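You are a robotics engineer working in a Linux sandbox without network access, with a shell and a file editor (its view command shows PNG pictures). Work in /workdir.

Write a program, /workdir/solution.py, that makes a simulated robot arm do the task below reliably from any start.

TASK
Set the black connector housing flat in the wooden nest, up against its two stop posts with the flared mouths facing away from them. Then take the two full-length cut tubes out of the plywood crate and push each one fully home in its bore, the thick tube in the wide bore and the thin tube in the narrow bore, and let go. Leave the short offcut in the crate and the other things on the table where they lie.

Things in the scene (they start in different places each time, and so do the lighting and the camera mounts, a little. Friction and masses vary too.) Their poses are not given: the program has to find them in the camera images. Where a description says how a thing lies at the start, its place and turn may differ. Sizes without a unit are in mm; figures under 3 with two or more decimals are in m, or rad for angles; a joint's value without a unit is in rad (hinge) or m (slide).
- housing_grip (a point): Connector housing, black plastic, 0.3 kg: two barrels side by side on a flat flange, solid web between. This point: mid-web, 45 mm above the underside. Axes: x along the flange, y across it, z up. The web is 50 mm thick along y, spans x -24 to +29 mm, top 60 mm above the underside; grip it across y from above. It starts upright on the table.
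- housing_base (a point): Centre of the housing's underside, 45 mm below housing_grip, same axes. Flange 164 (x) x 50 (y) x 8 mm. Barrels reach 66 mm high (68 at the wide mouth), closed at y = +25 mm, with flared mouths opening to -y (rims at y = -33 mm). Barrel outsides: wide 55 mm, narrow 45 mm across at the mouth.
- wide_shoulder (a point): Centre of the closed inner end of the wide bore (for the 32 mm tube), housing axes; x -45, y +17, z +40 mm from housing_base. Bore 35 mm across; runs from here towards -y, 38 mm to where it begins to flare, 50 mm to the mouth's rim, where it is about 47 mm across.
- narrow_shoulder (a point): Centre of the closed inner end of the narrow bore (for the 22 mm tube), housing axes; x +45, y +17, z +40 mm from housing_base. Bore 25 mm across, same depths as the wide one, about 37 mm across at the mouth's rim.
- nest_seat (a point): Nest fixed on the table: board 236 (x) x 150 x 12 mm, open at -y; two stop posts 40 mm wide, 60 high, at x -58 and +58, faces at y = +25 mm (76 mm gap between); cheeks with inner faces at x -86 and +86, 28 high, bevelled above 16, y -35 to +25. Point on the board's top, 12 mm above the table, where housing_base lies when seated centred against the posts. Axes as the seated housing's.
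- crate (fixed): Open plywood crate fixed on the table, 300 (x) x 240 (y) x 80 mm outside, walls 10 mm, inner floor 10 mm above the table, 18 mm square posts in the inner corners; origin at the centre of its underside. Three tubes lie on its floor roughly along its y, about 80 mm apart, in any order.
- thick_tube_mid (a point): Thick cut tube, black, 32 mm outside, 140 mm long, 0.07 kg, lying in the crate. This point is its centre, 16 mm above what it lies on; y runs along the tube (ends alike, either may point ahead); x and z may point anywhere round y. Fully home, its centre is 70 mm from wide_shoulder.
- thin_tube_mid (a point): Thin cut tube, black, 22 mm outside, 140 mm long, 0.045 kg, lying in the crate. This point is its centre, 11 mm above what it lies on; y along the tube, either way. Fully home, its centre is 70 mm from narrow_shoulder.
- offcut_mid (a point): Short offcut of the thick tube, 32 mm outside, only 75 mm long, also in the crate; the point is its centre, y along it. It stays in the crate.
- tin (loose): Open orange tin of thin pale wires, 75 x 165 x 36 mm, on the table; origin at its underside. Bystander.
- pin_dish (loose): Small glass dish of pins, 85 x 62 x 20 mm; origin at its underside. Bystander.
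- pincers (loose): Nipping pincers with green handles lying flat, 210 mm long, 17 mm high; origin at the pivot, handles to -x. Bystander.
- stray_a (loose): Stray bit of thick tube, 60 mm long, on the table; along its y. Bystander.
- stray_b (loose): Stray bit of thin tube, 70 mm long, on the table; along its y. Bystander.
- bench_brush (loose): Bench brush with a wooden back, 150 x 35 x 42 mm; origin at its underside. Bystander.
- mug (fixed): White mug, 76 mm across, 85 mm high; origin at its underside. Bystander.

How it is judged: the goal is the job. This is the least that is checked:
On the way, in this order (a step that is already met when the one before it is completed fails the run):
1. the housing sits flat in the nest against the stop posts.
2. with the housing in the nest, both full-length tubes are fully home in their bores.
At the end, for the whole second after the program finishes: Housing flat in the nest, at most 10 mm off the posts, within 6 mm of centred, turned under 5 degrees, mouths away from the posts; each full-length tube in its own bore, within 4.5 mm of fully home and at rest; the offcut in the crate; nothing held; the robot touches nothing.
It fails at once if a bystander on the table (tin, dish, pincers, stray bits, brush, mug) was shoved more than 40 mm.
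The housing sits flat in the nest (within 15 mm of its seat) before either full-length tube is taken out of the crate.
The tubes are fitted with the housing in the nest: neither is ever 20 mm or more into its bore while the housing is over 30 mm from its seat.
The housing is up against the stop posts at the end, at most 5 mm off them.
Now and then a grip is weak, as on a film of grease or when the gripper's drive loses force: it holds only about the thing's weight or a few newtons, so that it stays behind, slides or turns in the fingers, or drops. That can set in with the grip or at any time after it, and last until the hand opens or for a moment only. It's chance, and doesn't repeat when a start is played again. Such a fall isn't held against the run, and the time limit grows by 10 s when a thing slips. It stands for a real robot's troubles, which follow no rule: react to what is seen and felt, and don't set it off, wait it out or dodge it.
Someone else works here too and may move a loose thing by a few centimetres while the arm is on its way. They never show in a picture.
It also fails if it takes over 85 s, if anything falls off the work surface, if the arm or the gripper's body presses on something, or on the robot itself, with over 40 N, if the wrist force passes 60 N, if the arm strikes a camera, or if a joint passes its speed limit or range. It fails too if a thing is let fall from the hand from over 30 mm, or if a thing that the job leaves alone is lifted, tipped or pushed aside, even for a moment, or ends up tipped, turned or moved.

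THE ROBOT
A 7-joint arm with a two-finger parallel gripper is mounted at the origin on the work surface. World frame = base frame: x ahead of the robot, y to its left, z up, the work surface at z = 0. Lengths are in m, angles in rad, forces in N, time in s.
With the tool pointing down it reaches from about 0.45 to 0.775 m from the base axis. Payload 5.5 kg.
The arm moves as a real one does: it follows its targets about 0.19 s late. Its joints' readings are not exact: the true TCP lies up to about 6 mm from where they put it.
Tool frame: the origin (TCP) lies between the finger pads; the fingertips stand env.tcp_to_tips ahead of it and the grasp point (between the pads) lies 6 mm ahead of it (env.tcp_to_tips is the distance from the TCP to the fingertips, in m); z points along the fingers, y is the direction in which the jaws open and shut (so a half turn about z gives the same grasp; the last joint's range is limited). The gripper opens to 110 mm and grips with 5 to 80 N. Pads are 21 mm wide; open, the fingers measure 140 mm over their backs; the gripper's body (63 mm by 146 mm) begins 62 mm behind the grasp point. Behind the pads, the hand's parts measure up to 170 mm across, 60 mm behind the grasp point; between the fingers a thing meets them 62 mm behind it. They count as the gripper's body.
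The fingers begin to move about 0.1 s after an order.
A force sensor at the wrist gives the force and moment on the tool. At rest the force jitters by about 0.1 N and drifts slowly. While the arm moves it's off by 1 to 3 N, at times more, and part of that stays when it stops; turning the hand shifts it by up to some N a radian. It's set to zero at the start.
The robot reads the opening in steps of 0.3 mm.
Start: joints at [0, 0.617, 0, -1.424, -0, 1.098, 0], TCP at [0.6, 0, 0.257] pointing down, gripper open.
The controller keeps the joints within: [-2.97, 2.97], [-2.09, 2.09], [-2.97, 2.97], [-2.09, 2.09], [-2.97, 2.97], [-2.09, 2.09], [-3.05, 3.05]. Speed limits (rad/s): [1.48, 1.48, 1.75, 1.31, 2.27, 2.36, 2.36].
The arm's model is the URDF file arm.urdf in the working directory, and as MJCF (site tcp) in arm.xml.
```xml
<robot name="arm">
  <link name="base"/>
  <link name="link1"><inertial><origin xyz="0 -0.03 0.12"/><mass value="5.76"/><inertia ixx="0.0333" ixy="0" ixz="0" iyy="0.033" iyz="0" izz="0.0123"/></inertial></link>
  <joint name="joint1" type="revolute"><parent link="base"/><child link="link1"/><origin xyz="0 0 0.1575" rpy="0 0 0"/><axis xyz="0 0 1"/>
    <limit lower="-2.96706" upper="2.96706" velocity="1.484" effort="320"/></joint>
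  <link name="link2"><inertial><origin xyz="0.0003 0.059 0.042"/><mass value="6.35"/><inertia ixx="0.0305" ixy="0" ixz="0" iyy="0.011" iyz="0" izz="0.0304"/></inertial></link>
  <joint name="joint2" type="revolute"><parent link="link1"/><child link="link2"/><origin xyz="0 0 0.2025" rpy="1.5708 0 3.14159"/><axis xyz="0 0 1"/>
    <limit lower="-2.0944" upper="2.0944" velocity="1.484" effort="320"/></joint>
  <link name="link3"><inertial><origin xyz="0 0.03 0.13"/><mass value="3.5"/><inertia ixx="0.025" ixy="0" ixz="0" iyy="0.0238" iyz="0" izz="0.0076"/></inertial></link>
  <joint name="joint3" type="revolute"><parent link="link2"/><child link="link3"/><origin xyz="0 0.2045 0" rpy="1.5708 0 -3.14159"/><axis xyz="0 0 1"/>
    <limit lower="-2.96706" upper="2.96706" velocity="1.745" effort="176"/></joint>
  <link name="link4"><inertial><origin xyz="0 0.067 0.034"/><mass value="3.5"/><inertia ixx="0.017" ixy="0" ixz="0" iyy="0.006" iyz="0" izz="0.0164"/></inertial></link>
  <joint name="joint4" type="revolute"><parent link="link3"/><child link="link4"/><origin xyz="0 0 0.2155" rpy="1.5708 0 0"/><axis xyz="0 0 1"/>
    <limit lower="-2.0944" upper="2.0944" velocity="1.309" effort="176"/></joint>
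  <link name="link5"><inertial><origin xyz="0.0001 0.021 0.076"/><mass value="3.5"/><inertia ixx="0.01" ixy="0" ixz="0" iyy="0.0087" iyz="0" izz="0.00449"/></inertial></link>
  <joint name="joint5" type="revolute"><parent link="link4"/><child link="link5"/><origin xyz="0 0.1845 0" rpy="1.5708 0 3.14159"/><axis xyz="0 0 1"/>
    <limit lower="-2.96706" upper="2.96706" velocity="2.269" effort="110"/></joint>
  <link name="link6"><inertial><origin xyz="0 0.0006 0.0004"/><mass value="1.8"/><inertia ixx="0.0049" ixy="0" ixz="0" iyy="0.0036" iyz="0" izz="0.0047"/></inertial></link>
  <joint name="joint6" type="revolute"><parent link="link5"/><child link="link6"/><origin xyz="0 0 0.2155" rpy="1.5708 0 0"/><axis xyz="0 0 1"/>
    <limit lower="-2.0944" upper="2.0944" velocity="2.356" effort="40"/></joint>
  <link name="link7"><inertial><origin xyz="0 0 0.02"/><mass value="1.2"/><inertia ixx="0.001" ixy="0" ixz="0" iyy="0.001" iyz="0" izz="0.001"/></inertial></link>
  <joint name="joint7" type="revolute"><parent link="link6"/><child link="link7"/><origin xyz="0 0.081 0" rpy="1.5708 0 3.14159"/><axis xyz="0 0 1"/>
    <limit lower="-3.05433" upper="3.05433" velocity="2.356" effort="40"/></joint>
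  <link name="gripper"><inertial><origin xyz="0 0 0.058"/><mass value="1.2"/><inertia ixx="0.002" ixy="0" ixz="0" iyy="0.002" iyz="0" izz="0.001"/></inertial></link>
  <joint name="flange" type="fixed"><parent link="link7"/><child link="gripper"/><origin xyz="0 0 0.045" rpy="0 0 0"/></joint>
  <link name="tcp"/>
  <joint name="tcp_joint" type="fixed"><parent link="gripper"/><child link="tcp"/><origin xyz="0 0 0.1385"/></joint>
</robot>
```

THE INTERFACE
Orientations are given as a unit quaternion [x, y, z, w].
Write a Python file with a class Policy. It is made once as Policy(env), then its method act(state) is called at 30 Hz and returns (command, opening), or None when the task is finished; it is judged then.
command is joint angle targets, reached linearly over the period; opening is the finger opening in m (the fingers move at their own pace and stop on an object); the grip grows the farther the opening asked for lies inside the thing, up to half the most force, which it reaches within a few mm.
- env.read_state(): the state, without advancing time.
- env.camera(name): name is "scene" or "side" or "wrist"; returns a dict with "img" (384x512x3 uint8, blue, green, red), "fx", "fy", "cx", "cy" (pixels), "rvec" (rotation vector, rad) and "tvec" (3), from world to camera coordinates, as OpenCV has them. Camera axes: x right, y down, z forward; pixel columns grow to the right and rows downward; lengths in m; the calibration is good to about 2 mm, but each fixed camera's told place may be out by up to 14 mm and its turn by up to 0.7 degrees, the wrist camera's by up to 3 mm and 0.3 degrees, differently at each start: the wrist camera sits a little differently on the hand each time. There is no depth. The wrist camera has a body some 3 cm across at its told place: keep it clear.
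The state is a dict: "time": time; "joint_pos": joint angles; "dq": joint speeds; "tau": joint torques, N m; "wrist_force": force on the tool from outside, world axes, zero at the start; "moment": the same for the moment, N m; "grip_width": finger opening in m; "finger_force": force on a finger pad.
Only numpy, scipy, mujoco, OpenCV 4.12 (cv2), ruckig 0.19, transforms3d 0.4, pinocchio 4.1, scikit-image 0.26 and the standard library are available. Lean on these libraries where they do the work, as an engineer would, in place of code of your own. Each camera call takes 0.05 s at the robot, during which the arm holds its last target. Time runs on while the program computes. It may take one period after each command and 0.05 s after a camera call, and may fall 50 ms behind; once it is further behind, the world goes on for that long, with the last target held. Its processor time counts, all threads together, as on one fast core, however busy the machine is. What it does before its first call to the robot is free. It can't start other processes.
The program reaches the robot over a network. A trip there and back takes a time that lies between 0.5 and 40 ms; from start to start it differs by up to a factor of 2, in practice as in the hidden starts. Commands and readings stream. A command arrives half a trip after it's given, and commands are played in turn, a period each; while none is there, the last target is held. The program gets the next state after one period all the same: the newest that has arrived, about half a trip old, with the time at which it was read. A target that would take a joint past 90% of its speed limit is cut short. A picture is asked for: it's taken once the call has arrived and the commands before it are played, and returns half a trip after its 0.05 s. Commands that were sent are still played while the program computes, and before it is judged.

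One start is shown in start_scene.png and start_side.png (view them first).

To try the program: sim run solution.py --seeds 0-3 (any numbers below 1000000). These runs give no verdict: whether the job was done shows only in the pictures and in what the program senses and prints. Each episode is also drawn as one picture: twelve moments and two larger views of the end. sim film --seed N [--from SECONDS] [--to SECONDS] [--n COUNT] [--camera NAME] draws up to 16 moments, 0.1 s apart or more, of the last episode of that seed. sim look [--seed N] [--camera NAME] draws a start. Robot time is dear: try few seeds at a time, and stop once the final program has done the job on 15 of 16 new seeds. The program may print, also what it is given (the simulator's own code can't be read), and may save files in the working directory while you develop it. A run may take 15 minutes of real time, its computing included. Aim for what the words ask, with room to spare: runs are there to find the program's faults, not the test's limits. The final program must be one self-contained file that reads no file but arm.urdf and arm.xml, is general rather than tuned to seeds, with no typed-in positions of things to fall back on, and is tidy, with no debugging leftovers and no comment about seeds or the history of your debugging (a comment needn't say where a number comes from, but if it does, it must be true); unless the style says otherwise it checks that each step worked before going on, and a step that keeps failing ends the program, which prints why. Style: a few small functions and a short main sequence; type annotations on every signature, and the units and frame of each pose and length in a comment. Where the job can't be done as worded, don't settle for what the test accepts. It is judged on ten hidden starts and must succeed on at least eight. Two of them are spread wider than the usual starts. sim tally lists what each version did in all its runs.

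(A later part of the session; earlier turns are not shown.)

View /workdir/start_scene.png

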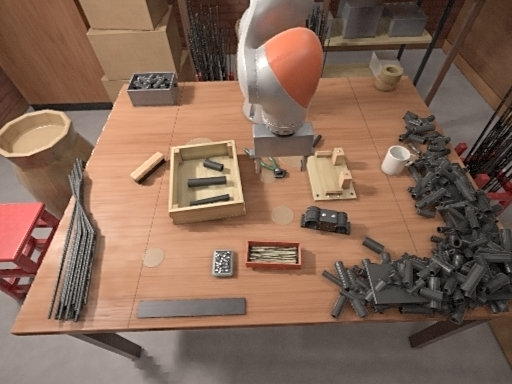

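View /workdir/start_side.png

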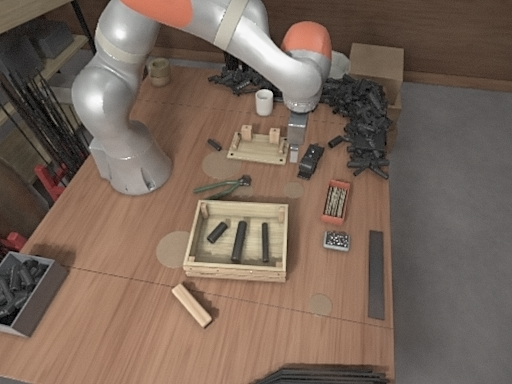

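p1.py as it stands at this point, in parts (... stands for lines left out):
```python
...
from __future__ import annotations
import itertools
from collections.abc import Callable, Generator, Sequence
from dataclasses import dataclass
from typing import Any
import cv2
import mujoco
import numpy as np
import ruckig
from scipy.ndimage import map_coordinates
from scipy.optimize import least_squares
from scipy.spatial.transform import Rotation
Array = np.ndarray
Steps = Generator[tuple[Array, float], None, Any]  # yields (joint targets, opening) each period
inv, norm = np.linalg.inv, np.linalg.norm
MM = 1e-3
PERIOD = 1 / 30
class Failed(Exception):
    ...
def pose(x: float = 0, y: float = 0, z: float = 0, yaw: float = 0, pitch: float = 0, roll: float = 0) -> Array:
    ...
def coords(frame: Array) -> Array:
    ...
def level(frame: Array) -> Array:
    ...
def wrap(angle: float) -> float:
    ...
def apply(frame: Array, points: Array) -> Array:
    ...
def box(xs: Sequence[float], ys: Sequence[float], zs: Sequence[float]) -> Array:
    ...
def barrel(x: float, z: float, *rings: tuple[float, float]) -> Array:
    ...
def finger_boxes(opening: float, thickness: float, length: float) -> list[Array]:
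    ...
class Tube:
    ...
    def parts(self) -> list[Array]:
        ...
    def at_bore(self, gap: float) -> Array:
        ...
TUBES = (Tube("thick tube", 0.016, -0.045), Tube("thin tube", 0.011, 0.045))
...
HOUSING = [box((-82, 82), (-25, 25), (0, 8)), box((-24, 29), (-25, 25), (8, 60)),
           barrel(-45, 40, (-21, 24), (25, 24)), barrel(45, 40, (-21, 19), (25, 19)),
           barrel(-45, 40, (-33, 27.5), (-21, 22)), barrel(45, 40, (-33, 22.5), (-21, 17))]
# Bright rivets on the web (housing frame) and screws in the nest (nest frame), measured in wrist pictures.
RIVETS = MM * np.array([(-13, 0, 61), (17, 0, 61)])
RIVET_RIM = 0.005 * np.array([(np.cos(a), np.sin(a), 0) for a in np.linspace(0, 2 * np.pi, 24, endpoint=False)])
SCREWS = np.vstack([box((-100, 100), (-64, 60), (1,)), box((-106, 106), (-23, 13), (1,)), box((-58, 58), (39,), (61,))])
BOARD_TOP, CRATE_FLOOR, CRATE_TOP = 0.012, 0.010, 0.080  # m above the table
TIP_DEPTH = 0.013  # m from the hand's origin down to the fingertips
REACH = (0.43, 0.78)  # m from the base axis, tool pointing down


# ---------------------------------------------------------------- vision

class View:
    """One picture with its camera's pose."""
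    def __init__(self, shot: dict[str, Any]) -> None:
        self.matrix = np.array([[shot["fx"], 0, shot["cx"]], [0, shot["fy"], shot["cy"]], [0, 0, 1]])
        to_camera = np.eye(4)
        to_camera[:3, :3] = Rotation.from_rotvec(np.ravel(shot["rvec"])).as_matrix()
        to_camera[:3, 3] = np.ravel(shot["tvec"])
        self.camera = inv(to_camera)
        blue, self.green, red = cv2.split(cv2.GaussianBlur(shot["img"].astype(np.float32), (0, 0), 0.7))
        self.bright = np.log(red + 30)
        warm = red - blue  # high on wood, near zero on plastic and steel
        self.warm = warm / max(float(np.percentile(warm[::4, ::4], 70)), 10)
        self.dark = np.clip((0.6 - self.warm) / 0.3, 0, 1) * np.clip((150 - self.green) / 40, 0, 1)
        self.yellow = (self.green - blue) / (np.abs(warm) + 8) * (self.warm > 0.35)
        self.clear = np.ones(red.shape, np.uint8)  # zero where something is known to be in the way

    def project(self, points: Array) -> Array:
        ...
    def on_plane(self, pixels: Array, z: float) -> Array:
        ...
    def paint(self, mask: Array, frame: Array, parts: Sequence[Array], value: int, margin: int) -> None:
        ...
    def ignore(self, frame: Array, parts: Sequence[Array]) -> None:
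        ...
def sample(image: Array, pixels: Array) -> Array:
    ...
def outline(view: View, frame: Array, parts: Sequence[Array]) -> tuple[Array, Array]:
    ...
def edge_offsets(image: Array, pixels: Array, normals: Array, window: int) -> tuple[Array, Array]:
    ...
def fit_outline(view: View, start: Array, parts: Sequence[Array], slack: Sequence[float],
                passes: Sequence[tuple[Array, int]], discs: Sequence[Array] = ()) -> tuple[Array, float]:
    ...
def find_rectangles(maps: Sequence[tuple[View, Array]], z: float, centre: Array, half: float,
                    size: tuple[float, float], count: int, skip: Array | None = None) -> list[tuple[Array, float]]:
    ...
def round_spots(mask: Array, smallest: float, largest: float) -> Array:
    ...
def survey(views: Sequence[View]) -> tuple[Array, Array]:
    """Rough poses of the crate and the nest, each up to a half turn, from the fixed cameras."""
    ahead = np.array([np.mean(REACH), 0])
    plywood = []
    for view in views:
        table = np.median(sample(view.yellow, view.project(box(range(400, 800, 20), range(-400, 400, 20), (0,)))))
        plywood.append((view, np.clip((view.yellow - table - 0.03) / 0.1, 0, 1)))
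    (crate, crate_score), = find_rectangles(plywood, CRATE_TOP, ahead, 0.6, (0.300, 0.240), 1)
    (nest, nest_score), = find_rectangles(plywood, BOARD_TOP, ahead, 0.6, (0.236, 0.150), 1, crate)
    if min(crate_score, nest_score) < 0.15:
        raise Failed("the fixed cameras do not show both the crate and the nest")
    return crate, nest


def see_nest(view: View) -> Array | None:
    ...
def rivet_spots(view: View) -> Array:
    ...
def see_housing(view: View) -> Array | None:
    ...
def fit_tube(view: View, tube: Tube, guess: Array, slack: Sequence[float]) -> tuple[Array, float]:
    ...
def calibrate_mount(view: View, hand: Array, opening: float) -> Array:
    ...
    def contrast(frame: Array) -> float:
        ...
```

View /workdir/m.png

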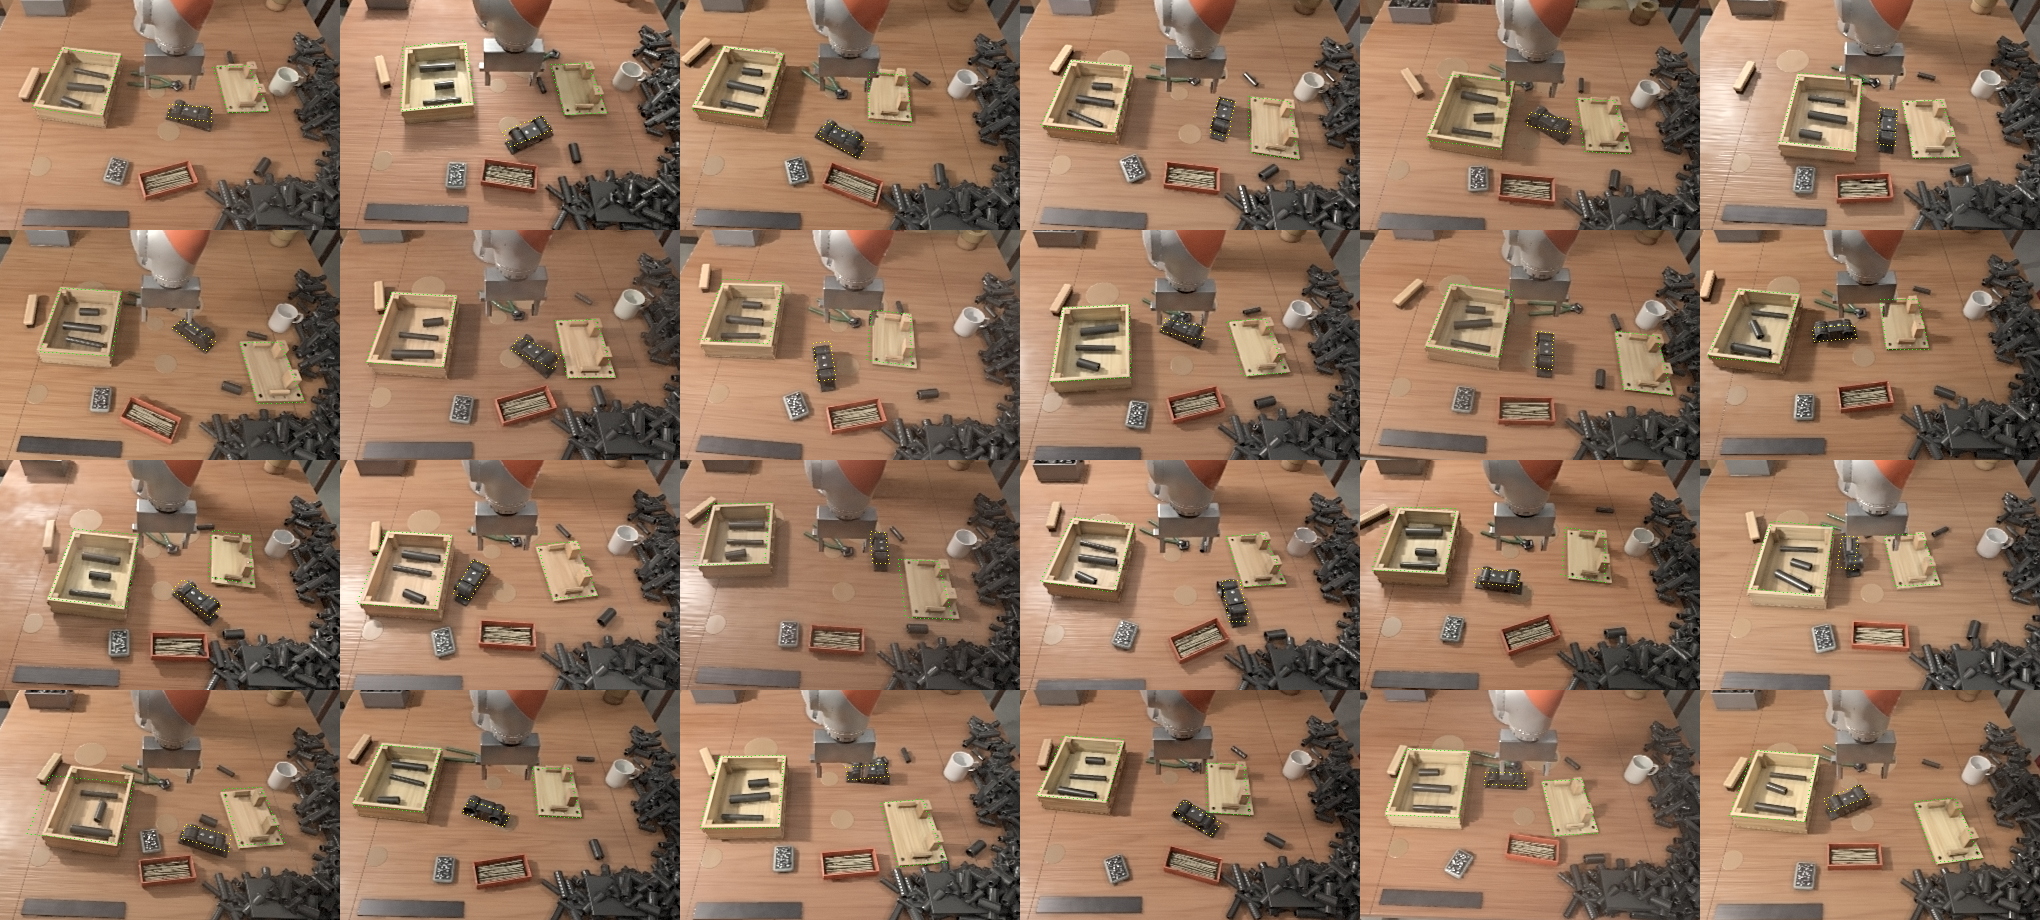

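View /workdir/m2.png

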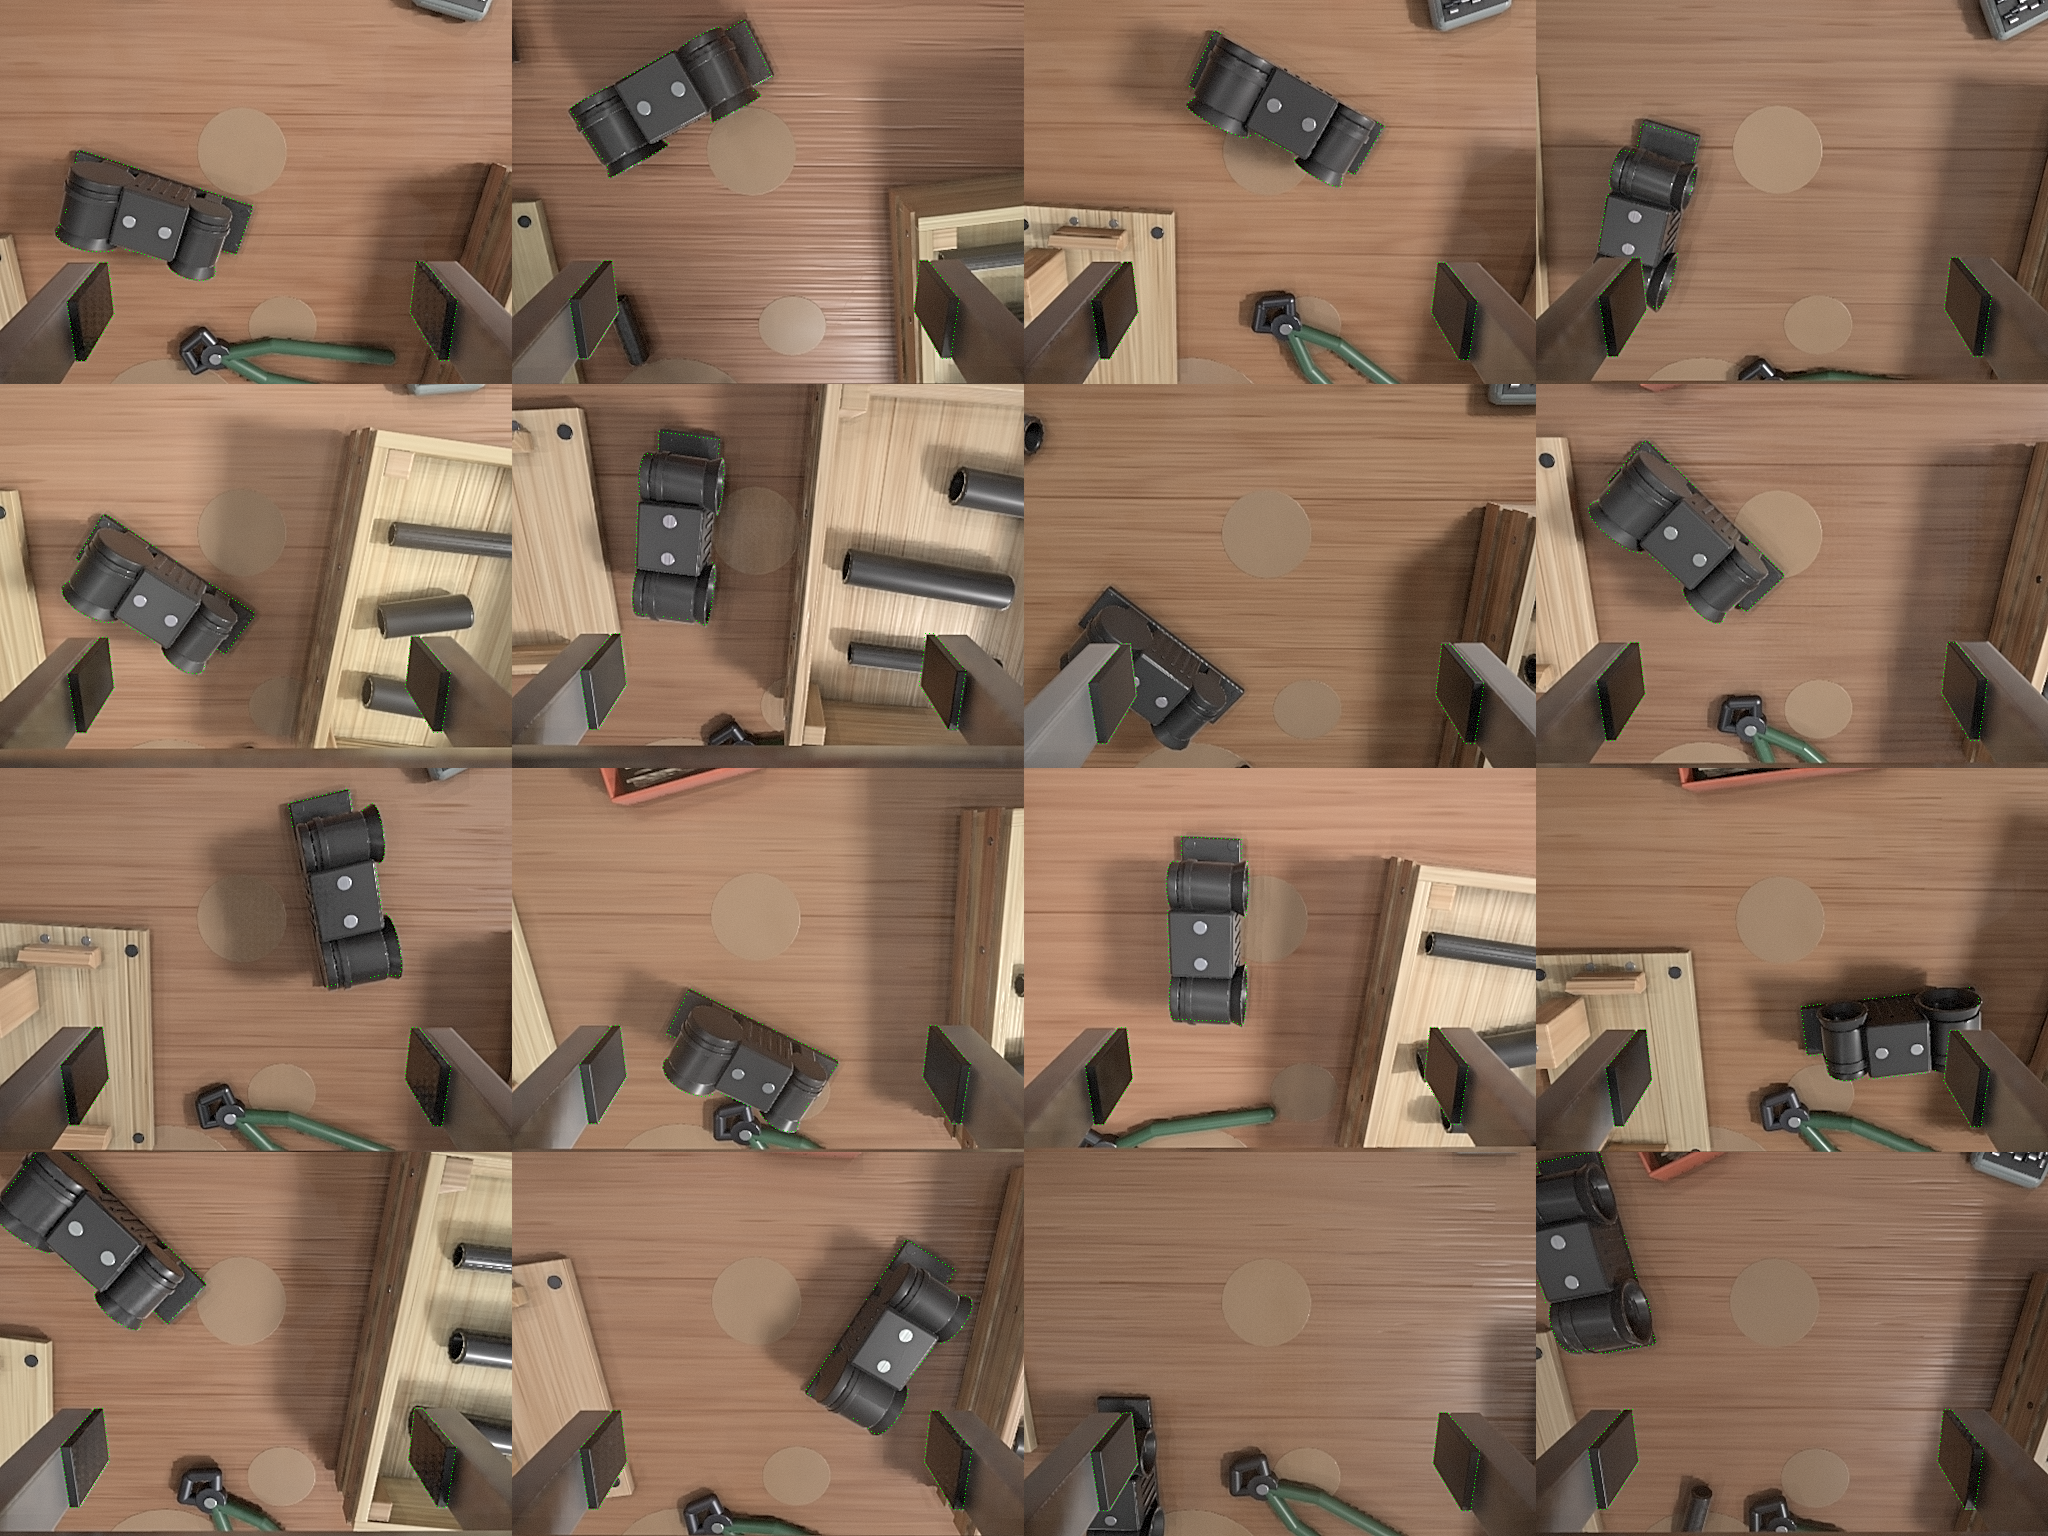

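```bash
cd /workdir; python - <<'E'
s=open('p1.py').read()
s=s.replace("self.bright = np.log(red + 30)","self.bright = red / max(float(np.percentile(red[::4, ::4], 70)), 10)")
s=s.replace("np.clip((view.yellow - table - 0.03) / 0.1, 0, 1)","np.clip((view.yellow - table - 0.03) / 0.25, 0, 1)").replace("< 0.15:\n        raise","< 0.08:\n        raise")
s+='''

def see_lying_tube(view: View, tube: Tube, near: Array, half: float) -> Array | None:
    """Pose of the tube lying within half (m) of near (world point on whatever it may lie on)."""
    fits = [(None, 0.6)]
    z = near[2] + tube.radius
    for place, score in find_rectangles([(view, view.dark)], z, near, half, (0.140, 2 * tube.radius), 3):
        if score > 0.3:
            found, share = fit_tube(view, tube, place @ pose(yaw=np.pi / 2), (0.005, 0.005, 0.005, 0.05, 1e-5, 0.03))
            if abs(found[2, 3] - z) < 0.025 and dark_length(view, found, tube) > 0.125:
                fits.append((found, share))
    return max(fits, key=lambda fit: fit[1])[0]


def dark_length(view: View, frame: Array, tube: Tube) -> float:
    """How much (m) of the length of a tube at this pose is not seen to be wood."""
    pixels = view.project(apply(frame, box((0,), range(-69, 70, 2), (0,))))
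    return 0.002 * np.sum(sample(view.warm * view.clear, pixels) < 0.45)


def free_grip_place(view: View, tube: Tube, grasp: Array) -> float:
    """Shift (m) along the hand's x from the grasp pose that leaves the fingers most room from other things."""
    others = (view.dark > 0.7).astype(np.uint8) * view.clear
    view.paint(others, grasp @ pose(yaw=np.pi / 2), tube.parts, 0, 6)
    pixels = np.argwhere(cv2.erode(others, np.ones((3, 3))))[:, ::-1]
    points = apply(inv(grasp), view.on_plane(pixels, grasp[2, 3]))
    beside = np.maximum(np.abs(points[:, 1]) - tube.radius - FINGER_GAP - FINGER_THICKNESS, 0)

    def merit(shift: float) -> float:
        ahead = np.maximum(np.abs(points[:, 0] - shift) - 0.0105, 0)
        return np.min(np.hypot(ahead, beside), initial=0.005) - 0.05 * abs(shift)

    return max(MM * np.array([0, -10, 10, -20, 20, -30, -40]), key=merit)


# ---------------------------------------------------------------- robot

class Robot:
    """Straight-line motion, touch and sight for the hand frame."""

    SPEED_LIMITS = np.array([1.48, 1.48, 1.75, 1.31, 2.27, 2.36, 2.36])  # rad/s
    LEAD = 0.08  # s by which commands run ahead, to cancel part of the arm's lag

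    def __init__(self, env: Any) -> None:
        self.model = mujoco.MjModel.from_xml_path("arm.xml")
        self.data = mujoco.MjData(self.model)
        self.env = env
        self.state = env.read_state()
        self.tcp_to_hand = pose(z=env.tcp_to_tips - TIP_DEPTH, pitch=np.pi)
        self.joints = np.array(self.state["joint_pos"])  # the present target
        self.opening = 0.110
        self.held_width = 0.0  # m across the thing in the hand; zero when empty
        self.told_mount = self.mount = np.eye(4)  # wrist camera in the hand frame: as told, as calibrated

    def hand_at(self, joints: Array) -> Array:
        self.data.qpos[:] = joints
        mujoco.mj_kinematics(self.model, self.data)
        tcp = np.eye(4)
        tcp[:3, :3], tcp[:3, 3] = self.data.site_xmat[0].reshape(3, 3), self.data.site_xpos[0]
        return tcp @ self.tcp_to_hand

    @property
    def hand(self) -> Array:
        """The hand's present target pose."""
        return self.hand_at(self.joints)

    @property
    def dropped(self) -> bool:
        return self.state["grip_width"] < self.held_width - 0.004

    def solve(self, goal: Array, seed: Array) -> Array:
        """Joints near seed that put the hand at goal, or as near as they can; joint 3 stays put."""
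        joints, jacobian = seed.copy(), np.zeros((6, 7))
        low, high = self.model.jnt_range.T
        for _ in range(20):
            hand = self.hand_at(joints)
            error = np.r_[goal[:3, 3] - hand[:3, 3], cv2.Rodrigues(goal[:3, :3] @ hand[:3, :3].T)[0].ravel()]
            if norm(error) < 2e-5:
                break
            mujoco.mj_comPos(self.model, self.data)
            mujoco.mj_jac(self.model, self.data, jacobian[:3], jacobian[3:], hand[:3, 3].copy(), self.model.nbody - 1)
            jacobian[:, 2] = 0
            step = np.linalg.solve(jacobian.T @ jacobian + 1e-4 * np.eye(7), jacobian.T @ error)
            joints = np.clip(joints + step / max(1, norm(step) / 0.3), low + 0.02, high - 0.02)
        return joints

    def step(self, goal: Array) -> Steps:
        """One period towards a hand pose close by."""
        before, self.joints = self.joints, self.solve(goal, self.joints)
        yield self.joints + (self.joints - before) * self.LEAD / PERIOD, self.opening

    def wait(self, seconds: float) -> Steps:
        for _ in range(round(seconds / PERIOD)):
            yield self.joints, self.opening

    def halt(self) -> Steps:
        """Stop where the arm has got to."""
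        self.joints = np.array(self.state["joint_pos"])
        yield from self.wait(0.15)

    def move(self, goal: Array, speed: float = 0.5, limit: float = 25) -> Steps:
        """Straight to a hand pose at up to speed (m/s); False if stopped by a force over limit (N) or a drop."""
        start, end = coords(self.hand), coords(goal)
        for place in (start, end):
            place[3] = np.arctan2(place[1], place[0]) - wrist_angle(pose(*place))
        path = [self.joints]
        for share in np.linspace(0.125, 1, 8):
            path.append(self.solve(pose(*(start + share * (end - start))), path[-1]))
        slowest = np.max(8 * np.abs(np.diff(path, axis=0)) / (0.7 * self.SPEED_LIMITS))  # s at a steady pace
        length = norm(end[:3] - start[:3])
        ramp = max(length / 1.5, slowest / 3.5, 1e-4)
        plan, trajectory = ruckig.InputParameter(1), ruckig.Trajectory(1)
        plan.target_position, plan.max_velocity = [1.0], [1 / max(length / speed, slowest, 1e-3)]
        plan.max_acceleration, plan.max_jerk = [1 / ramp], [6 / ramp]
        ruckig.Ruckig(1).calculate(plan, trajectory)
        tare = self.state["wrist_force"]
        for t in np.arange(PERIOD, trajectory.duration + PERIOD, PERIOD):
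            share = trajectory.at_time(min(t, trajectory.duration))[0][0]
            yield from self.step(pose(*(start + share * (end - start))))
            if self.dropped or norm(self.state["wrist_force"] - tare) > limit:
                yield from self.halt()
                return False
        return True

    def rise(self, z: float, speed: float = 0.5) -> Steps:
        """Straight up to hand height z, unless already higher."""
        return (yield from self.move(pose(z=max(z - self.hand[2, 3], 0)) @ self.hand, speed))

    def press(self, direction: Array, travel: float, speed: float, force: float, give: float = 0) -> Steps:
        """Advance along a world unit vector until force (N) resists; False if travel (m) runs out first.

        The hand yields to sideways forces at give (m/s per N).
        """
        yield from self.wait(0.1)
        goal, tare, gone = self.hand, self.state["wrist_force"], 0.0
        while gone < travel and not self.dropped:
            load = self.state["wrist_force"] - tare
            resisting = -load @ direction
            sideways = load + resisting * direction
            if resisting > force or norm(load) > 30:
                yield from self.halt()
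                return True
            advance = speed * PERIOD * np.clip(1.3 - norm(load) / force, 0.3, 1)
            goal[:3, 3] += advance * direction + give * PERIOD * sideways * (norm(sideways) > 1.5)
            gone += advance
            yield from self.step(goal)
        return False

    def close_on(self, width: float) -> Steps:
        """Grip; True if the fingers stop on something about width (m) across."""
        self.opening = width - 0.012
        yield from self.wait(0.55)
        if abs(self.state["grip_width"] - width) > 0.003:
            return False
        self.held_width = width
        return True

    def open_to(self, opening: float) -> Steps:
        self.opening, self.held_width = opening, 0.0
        yield from self.wait(0.4)

    def calibrate(self) -> None:
        """Find the wrist camera's mount; the arm must be at rest with the hand open and empty."""
        view = View(self.env.camera("wrist"))
        self.told_mount = inv(self.hand) @ view.camera
        self.mount = calibrate_mount(view, self.hand, self.state["grip_width"])

    def look(self) -> Steps:
        """Let the arm settle and return a wrist picture with the hand's own parts marked."""
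        yield from self.wait(0.17)
        view = View(self.env.camera("wrist"))
        hand = view.camera @ inv(self.told_mount)
        view.camera = hand @ self.mount
        view.ignore(hand, finger_boxes(self.state["grip_width"], FINGER_THICKNESS / MM, 75))
        view.ignore(hand, [box((-32, 32), (-73, 73), (62, 70))])
        return view

    def look_from(self, place: Array, z: float) -> Steps:
        """Look with the hand level at height z over a pose, moved in or out to stay within reach."""
        x, y, _, yaw = coords(place)[:4]
        scale = np.clip(np.hypot(x, y), *REACH) / np.hypot(x, y)
        yield from self.move(pose(scale * x, scale * y, z, yaw))
        return (yield from self.look())


def wrist_angle(hand: Array) -> float:
    """The last joint's angle (rad) for a hand pose that points about straight down."""
    return wrap(np.arctan2(hand[1, 3], hand[0, 3]) - coords(hand)[3])


def handy(hand: Array, wrist: float = 0) -> Array:
    """This hand pose or its half turn, whichever puts the last joint nearer to wrist (rad)."""
    return min(hand, hand @ pose(yaw=np.pi), key=lambda option: abs(wrist_angle(option) - wrist))


# ---------------------------------------------------------------- the job

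DOWN = np.array([0, 0, -1.0])
QUARTER = pose(yaw=np.pi / 2)  # turns the hand's x, and so the camera, towards a frame's +y
WEB_GRIP = pose(0.0025, 0, 0.040)  # the hand in the housing frame, up to a half turn
OVER_ALL = 0.125  # hand height (m) at which the fingers, or a level tube in them, clear everything
TRIES = 4


def find_nest(robot: Robot, rough: Array) -> Steps:
    """The nest's pose, from a wide look and then a close one."""
    place = handy(rough @ QUARTER)
    for z in (0.21, 0.28):
        nest = see_nest((yield from robot.look_from(place @ pose(-0.02), z)))
        if nest is not None:
            close = see_nest((yield from robot.look_from(handy(nest @ QUARTER) @ pose(-0.03), 0.145)))
            return nest if close is None else close
    raise Failed("cannot make out the nest's screws")


def find_housing(robot: Robot, places: Sequence[Array]) -> Steps:
    """The housing's pose, seen from above the first of the places that shows it."""
    for place in places:
        housing = see_housing((yield from robot.look_from(handy(place), 0.19)))
        if housing is not None:
            return housing
    raise Failed("cannot see the housing standing upright")


def is_seated(housing: Array, nest: Array) -> bool:
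    """Whether the housing stands flat between the cheeks and against the posts."""
    return bool(np.all(np.abs(coords(inv(nest) @ housing)) < (0.006, 0.0035, 0.006, 0.05, 0.07, 0.07)))


def pick_housing(robot: Robot, housing: Array, nest: Array) -> Steps:
    """Grip the web and lift a little; returns the housing's pose in the hand frame, or None."""
    grip = min(WEB_GRIP, WEB_GRIP @ pose(yaw=np.pi),
               key=lambda option: max(abs(wrist_angle(frame @ option)) for frame in (housing, nest)))
    robot.opening = 0.050 + 2 * 0.009
    for _ in range(TRIES):
        yield from robot.move(pose(z=0.060) @ level(housing) @ grip)
        aimed, housing = housing, see_housing((yield from robot.look()))
        if housing is None:
            return None
        if norm((housing - aimed)[:2, 3]) < 0.006:
            break
    grasp = level(housing @ grip)
    yield from robot.move(pose(z=0.040) @ grasp)
    if not (yield from robot.move(grasp, 0.08, 8)) or not (yield from robot.close_on(0.050)):
        return None
    yield from robot.move(pose(z=0.015) @ grasp, 0.1)
    return (yield from check_housing_held(robot, inv(grip)))


def check_housing_held(robot: Robot, expected: Array) -> Steps:
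    """The housing's pose in the hand frame, or None if it is no longer about as expected."""
    seen = see_housing((yield from robot.look()))
    print("held", None if seen is None else coords(inv(robot.hand @ expected) @ seen) * 1000)
    if seen is None or robot.dropped:
        return None
    held = inv(robot.hand) @ seen
    return held if np.all(np.abs(coords(inv(expected) @ held)) < (0.008, 0.005, 0.008, 0.1, 0.25, 0.1)) else None


def carry_height(start: Array, end: Array, nest: Array, crate: Array) -> float:
    """Height (m) for the housing's underside between two hand poses: low, unless crate or posts are near."""
    turn = wrap(np.arctan2(*end[1::-1, 3]) - np.arctan2(*start[1::-1, 3])) - wrist_angle(end) + wrist_angle(start)
    footprint = box(range(-86, 87, 12), (-33, 33), (0,))
    swept = np.vstack([apply(pose(*(start + share * (end - start))[:3, 3], coords(start)[3] + share * turn), footprint)
                       for share in np.linspace(0, 1, 20)])
    near_crate = np.all(np.abs(apply(inv(crate), swept)[:, :2]) < (0.175, 0.145), axis=1)
    near_posts = np.all(np.abs(apply(inv(nest @ pose(y=0.039)), swept)[:, :2]) < (0.085, 0.019), axis=1)
    return 0.100 if near_crate.any() or near_posts.any() else 0.060


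def place_housing(robot: Robot, held: Array, nest: Array, crate: Array) -> Steps:
    """Carry the housing (held: its pose in the hand frame) to the nest, set it down and slide it to the posts."""
    front = level(nest @ pose(y=-0.020) @ inv(held))
    z = carry_height(robot.hand, front, nest, crate) - held[2, 3]
    front[2, 3] = z
    if not ((yield from robot.rise(z, 0.25)) and (yield from robot.move(front, 0.25, 12))):
        return
    held = yield from check_housing_held(robot, held)
    if held is None:
        return
    down = level(nest @ pose(y=-0.006) @ inv(held))
    yield from robot.move(pose(z=0.034) @ down)
    yield from robot.move(pose(z=0.005) @ down, 0.06, 8)
    if (yield from robot.press(DOWN, 0.015, 0.012, 5)):
        print("touch", coords(inv(down) @ robot.hand) * 1000)
        yield from robot.rise(robot.hand[2, 3] + 0.0007)
        yield from robot.press(nest[:3, 1], 0.015, 0.012, 8)
        print("posts", coords(inv(down) @ robot.hand) * 1000)


def set_down(robot: Robot) -> Steps:
    """Lower whatever is still in the fingers until it rests on something."""
    if robot.held_width and not robot.dropped:
        yield from robot.press(DOWN, robot.hand[2, 3] - TIP_DEPTH, 0.03, 5)


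def seat_housing(robot: Robot, places: Sequence[Array], nest: Array, crate: Array) -> Steps:
    """Bring the housing from one of the places into the nest; returns its pose there."""
    housing = yield from find_housing(robot, places)
    for _ in range(TRIES):
        held = yield from pick_housing(robot, housing, nest)
        if held is not None:
            yield from place_housing(robot, held, nest, crate)
        if not is_seated(robot.hand @ (np.eye(4) if held is None else held), nest):
            yield from set_down(robot)
        yield from robot.open_to(0.070)
        yield from robot.rise(OVER_ALL)
        housing = see_housing((yield from robot.look()))
        if housing is None:
            housing = yield from find_housing(robot, [robot.hand, nest, *places])
        print("seat", coords(inv(nest) @ housing) * 1000)
        if is_seated(housing, nest):
            return housing
        print("the housing is not seated yet")
    raise Failed("the housing would not seat in the nest")


def find_tube(robot: Robot, tube: Tube, places: Sequence[Array]) -> Steps:
    """The tube's pose, seen from above the first of the places (poses on the surface) that shows it."""
    for place in places:
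        view = yield from robot.look_from(handy(place @ QUARTER, robot.joints[6]) @ pose(-0.02), 0.21)
        found = see_lying_tube(view, tube, place[:3, 3], 0.2)
        if found is not None:
            return found
    raise Failed(f"cannot find the {tube.name}")


def pick_tube(robot: Robot, tube: Tube, lying: Array) -> Steps:
    """Grip the tube and lift it clear; returns its pose in the hand frame, or None."""
    robot.opening = 2 * (tube.radius + FINGER_GAP)
    z = OVER_ALL
    for _ in range(TRIES + 1):
        grasp = handy(lying @ QUARTER, robot.joints[6])
        view = yield from robot.look_from(grasp, z)
        aimed, lying = lying, see_lying_tube(view, tube, lying[:3, 3] + tube.radius * DOWN, 0.14)
        if lying is None:
            return None
        print("lying", coords(lying) * 1000)
        if norm((lying - aimed)[:2, 3]) < 0.006:
            break
    grasp = level(handy(lying @ QUARTER, robot.joints[6]))
    shift = free_grip_place(view, tube, grasp)
    grasp = grasp @ pose(shift, 0, max(TIP_DEPTH + 0.004 - tube.radius, 0))
    print("shift", shift)
    yield from robot.move(pose(z=0.045) @ grasp, 0.3, 10)
    if not (yield from robot.move(grasp, 0.08, 6)) or not (yield from robot.close_on(2 * tube.radius)):
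        return None
    if not (yield from robot.rise(OVER_ALL, 0.3)):
        return None
    return (yield from check_tube_held(robot, tube, pose(-shift, 0, lying[2, 3] - grasp[2, 3], -np.pi / 2)))


def check_tube_held(robot: Robot, tube: Tube, expected: Array) -> Steps:
    """The tube's pose in the hand frame (its +y leading), or None if it is no longer about as expected."""
    view = yield from robot.look()
    seen, share = fit_tube(view, tube, robot.hand @ expected, (0.001, 0.005, 0.003, 0.01, 1e-5, 0.1))
    held = inv(robot.hand) @ seen
    print("held", share, coords(held) * 1000)
    return held if share > 0.5 and not robot.dropped else None


def insert_tube(robot: Robot, tube: Tube, held: Array, housing: Array) -> Steps:
    """Carry the tube (held: its pose in the hand frame) to its bore and push it in; True if it went in."""
    over = level(housing @ tube.at_bore(0.060) @ inv(held))
    over[2, 3] = OVER_ALL
    if not (yield from robot.move(over, 0.4, 12)):
        return False
    for _ in range(2):
        if not (yield from robot.move(housing @ tube.at_bore(0.060) @ inv(held), 0.25, 10)):
            return False
        before, held = held, (yield from check_tube_held(robot, tube, held))
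        if held is None:
            return False
        if norm(apply(held, box((0,), (70,), (0,))) - apply(before, box((0,), (70,), (0,)))) < 0.003:
            break
    yield from robot.move(housing @ tube.at_bore(0.054) @ inv(held))
    room = 0.054 + min(0.007 + held[0, 3], 0.004)
    stopped = yield from robot.press(housing[:3, 1], room, 0.025, 12, 0.0004)
    print("insert", stopped, coords(inv(housing @ tube.at_bore(0)) @ robot.hand @ held) * 1000)
    return not robot.dropped


def check_bore(robot: Robot, tube: Tube, housing: Array) -> Steps:
    """How far (m) the tube is short of home, or None if it is not in its bore; and the housing's pose."""
    view = yield from robot.look_from(housing @ pose(0, -0.070) @ QUARTER, 0.16)
    seen = see_housing(view)
    housing = housing if seen is None else level(seen)
    view.ignore(housing, HOUSING)
    fits = [fit_tube(view, tube, housing @ tube.at_bore(gap) @ pose(z=-0.003, roll=0.05),
                     (0.002, 0.005, 0.002, 0.03, 1e-5, 0.03)) for gap in np.arange(0, 0.04, 0.008)]
    found, share = max(fits, key=lambda fit: fit[1])
    offset = coords(inv(housing @ tube.at_bore(0)) @ found)
    print("bore", share, offset * 1000, coords(housing) * 1000)
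    return (-offset[1] if share > 0.6 else None), housing


def push_end(robot: Robot, tube: Tube, housing: Array, gap: float) -> Steps:
    """Push the tube, which is gap (m) short of home, on its outer end with the shut fingers."""
    robot.opening = 0.0
    behind = housing @ tube.at_bore(gap) @ pose(0, -0.070 - 0.0105 - 0.008, -0.008) @ QUARTER
    yield from robot.move(pose(z=OVER_ALL - behind[2, 3]) @ behind)
    if (yield from robot.move(behind, 0.12, 6)):
        yield from robot.press(housing[:3, 1], gap + 0.015, 0.015, 12)
        print("pushed", coords(inv(behind) @ robot.hand) * 1000)
        yield from robot.move(robot.hand @ pose(-0.006))
    yield from robot.rise(OVER_ALL)


def fit_in_bore(robot: Robot, tube: Tube, housing: Array, crate: Array) -> Steps:
    """Take the tube from the crate and push it home; returns the housing's pose afterwards."""
    floor = crate @ pose(z=CRATE_FLOOR - CRATE_TOP)
    places = [floor]
    for _ in range(TRIES):
        held = yield from pick_tube(robot, tube, (yield from find_tube(robot, tube, places)))
        inserted = held is not None and (yield from insert_tube(robot, tube, held, housing))
        if not inserted:
            yield from set_down(robot)
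        yield from robot.open_to(2 * (tube.radius + FINGER_GAP))
        yield from robot.rise(OVER_ALL)
        if held is not None:
            gap, housing = yield from check_bore(robot, tube, housing)
            for _ in range(2):
                if gap is not None and gap > 0.002:
                    yield from push_end(robot, tube, housing, gap)
                    gap, housing = yield from check_bore(robot, tube, housing)
            if gap is not None:
                return housing
    raise Failed(f"the {tube.name} would not go home")


def job(robot: Robot) -> Steps:
    robot.calibrate()
    views = [View(robot.env.camera(name)) for name in ("scene", "side")]
    crate, nest = survey(views)
    blacks = find_rectangles([(view, view.dark) for view in views], 0.04, nest[:2, 3] / 2 + crate[:2, 3] / 2, 0.45,
                             (0.150, 0.060), 3, crate)
    nest = yield from find_nest(robot, nest)
    print("nest", coords(nest) * 1000)
    housing = yield from seat_housing(robot, [place for place, _ in blacks], nest, crate)
    for tube in TUBES:
        housing = yield from fit_in_bore(robot, tube, level(housing), crate)
    print("done")


class Policy:
    def __init__(self, env: Any) -> None:
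        self.robot = Robot(env)
        self.steps = job(self.robot)

    def act(self, state: dict[str, Any]) -> tuple[Array, float] | None:
        self.robot.state = state
        try:
            return next(self.steps, None)
        except Failed as reason:
            print(f"giving up: {reason}")
            return None
'''
s=s.replace("REACH = (0.43","FINGER_THICKNESS, FINGER_GAP = 0.015, 0.006  # m; the gap is left on each side of a tube\nREACH = (0.43")
open('work.py','w').write(s)
E
cat > hook.txt <<'E'

# ---- dev hooks
import pickle as _pk, os as _os, builtins as _b, traceback as _tb, time as _time
np.set_printoptions(precision=1,suppress=True,linewidth=200)
_L={'views':[],'trace':[],'t':0}
def print(*a): _b.print(f"[{_L['t']:5.1f}|{len(_L['views'])-1}]",*a)
_V=View.__init__
def _vi(s,shot):
    _V(s,shot);_L['views'].append(dict(shot=shot,t=_L['t'],v=s))
View.__init__=_vi
_A=Policy.act
def _act(s,st):
    _L['t']=st['time']
    try: r=_A(s,st)
    except Exception: _b.print(_tb.format_exc());r=None
    R=s.robot
    _L['trace'].append(np.r_[st['time'],R.hand_at(st['joint_pos'])[:3,3],R.hand[:3,3],st['wrist_force'],st['grip_width'],st['finger_force'],st['moment']])
    if r is None:
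        for d in _L['views']:
            v=d.pop('v');d['camera']=v.camera;d['clear']=v.clear
        _L['mount']=R.mount
        f=f'd/run_{_os.getpid()}_{np.random.randint(99999)}.pk';_pk.dump(_L,open(f,'wb'));_b.print('LOG',f)
    return r
Policy.act=_act
E
cat > go.sh <<'E'
#!/bin/bash
cat ${2:-work.py} hook.txt $3 > dev.py
sim run dev.py --seeds $1 > out.txt
awk '/^seed [0-9]+:/{s=$2;gsub(":","",s)} /LOG /{system("mv "$2" d/run"s".pk");next} {print}' out.txt
E
chmod +x go.sh; ./go.sh 0-1
```

```text
seed 0: ran (28.74 s, 0.84 s of it while the program computed)
  peaks (forces smoothed over 0.04 s; joint_speed as a share of its limit): {'wrist_N': 53.48, 'joint_speed': 0.7}
  printed:
    [  2.6|4] nest [404.3 312.1  15.2  27.4   0.    0. ]
    [  9.1|7] held None
    [ 11.3|8] seat [  148.1  -223.9   -16.4 -1935.9   -19.6    20.1]
    [ 11.3|8] the housing is not seated yet
    [ 14.5|10] held None
    [ 16.7|11] seat [  148.4  -224.4   -16.5 -1935.8   -20.     20. ]
    [ 16.7|11] the housing is not seated yet
    [ 19.8|13] held None
    [ 22.0|14] seat [  148.6  -224.8   -16.3 -1936.    -19.1    19.8]
    [ 22.0|14] the housing is not seated yet
    [ 25.1|16] held None
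    [ 27.3|17] seat [  148.9  -225.2   -16.4 -1936.1   -19.3    20.3]
    [ 27.3|17] the housing is not seated yet
    [ 27.3|17] giving up: the housing would not seat in the nest
seed 1: ran (27.05 s, 0.12 s of it while the program computed)
  peaks (forces smoothed over 0.04 s; joint_speed as a share of its limit): {'wrist_N': 55.7, 'joint_speed': 0.69}
  printed:
    [  2.5|4] nest [438.1 283.6  15.6  60.6   0.    0. ]
    [  7.9|7] held None
    [ 10.1|8] seat [  204.   -214.5   -16.2 -1152.3   -29.1    11.5]
    [ 10.1|8] the housing is not seated yet
    [ 13.1|10] held None
    [ 15.3|11] seat [  204.   -214.4   -16.1 -1152.5   -28.5    12.2]
    [ 15.3|11] the housing is not seated yet
    [ 18.3|13] held None
    [ 20.5|14] seat [  203.9  -214.2   -16.2 -1152.    -28.5    12.6]
    [ 20.5|14] the housing is not seated yet
    [ 23.5|16] held None
    [ 25.7|17] seat [  203.8  -214.1   -16.2 -1151.5   -29.     11.7]
    [ 25.7|17] the housing is not seated yet
    [ 25.7|17] giving up: the housing would not seat in the nest
seed 0 drawn, picture: /workdir/pics/film_31_0.png
seed 1 drawn, picture: /workdir/pics/film_31_1.png
2 run
```

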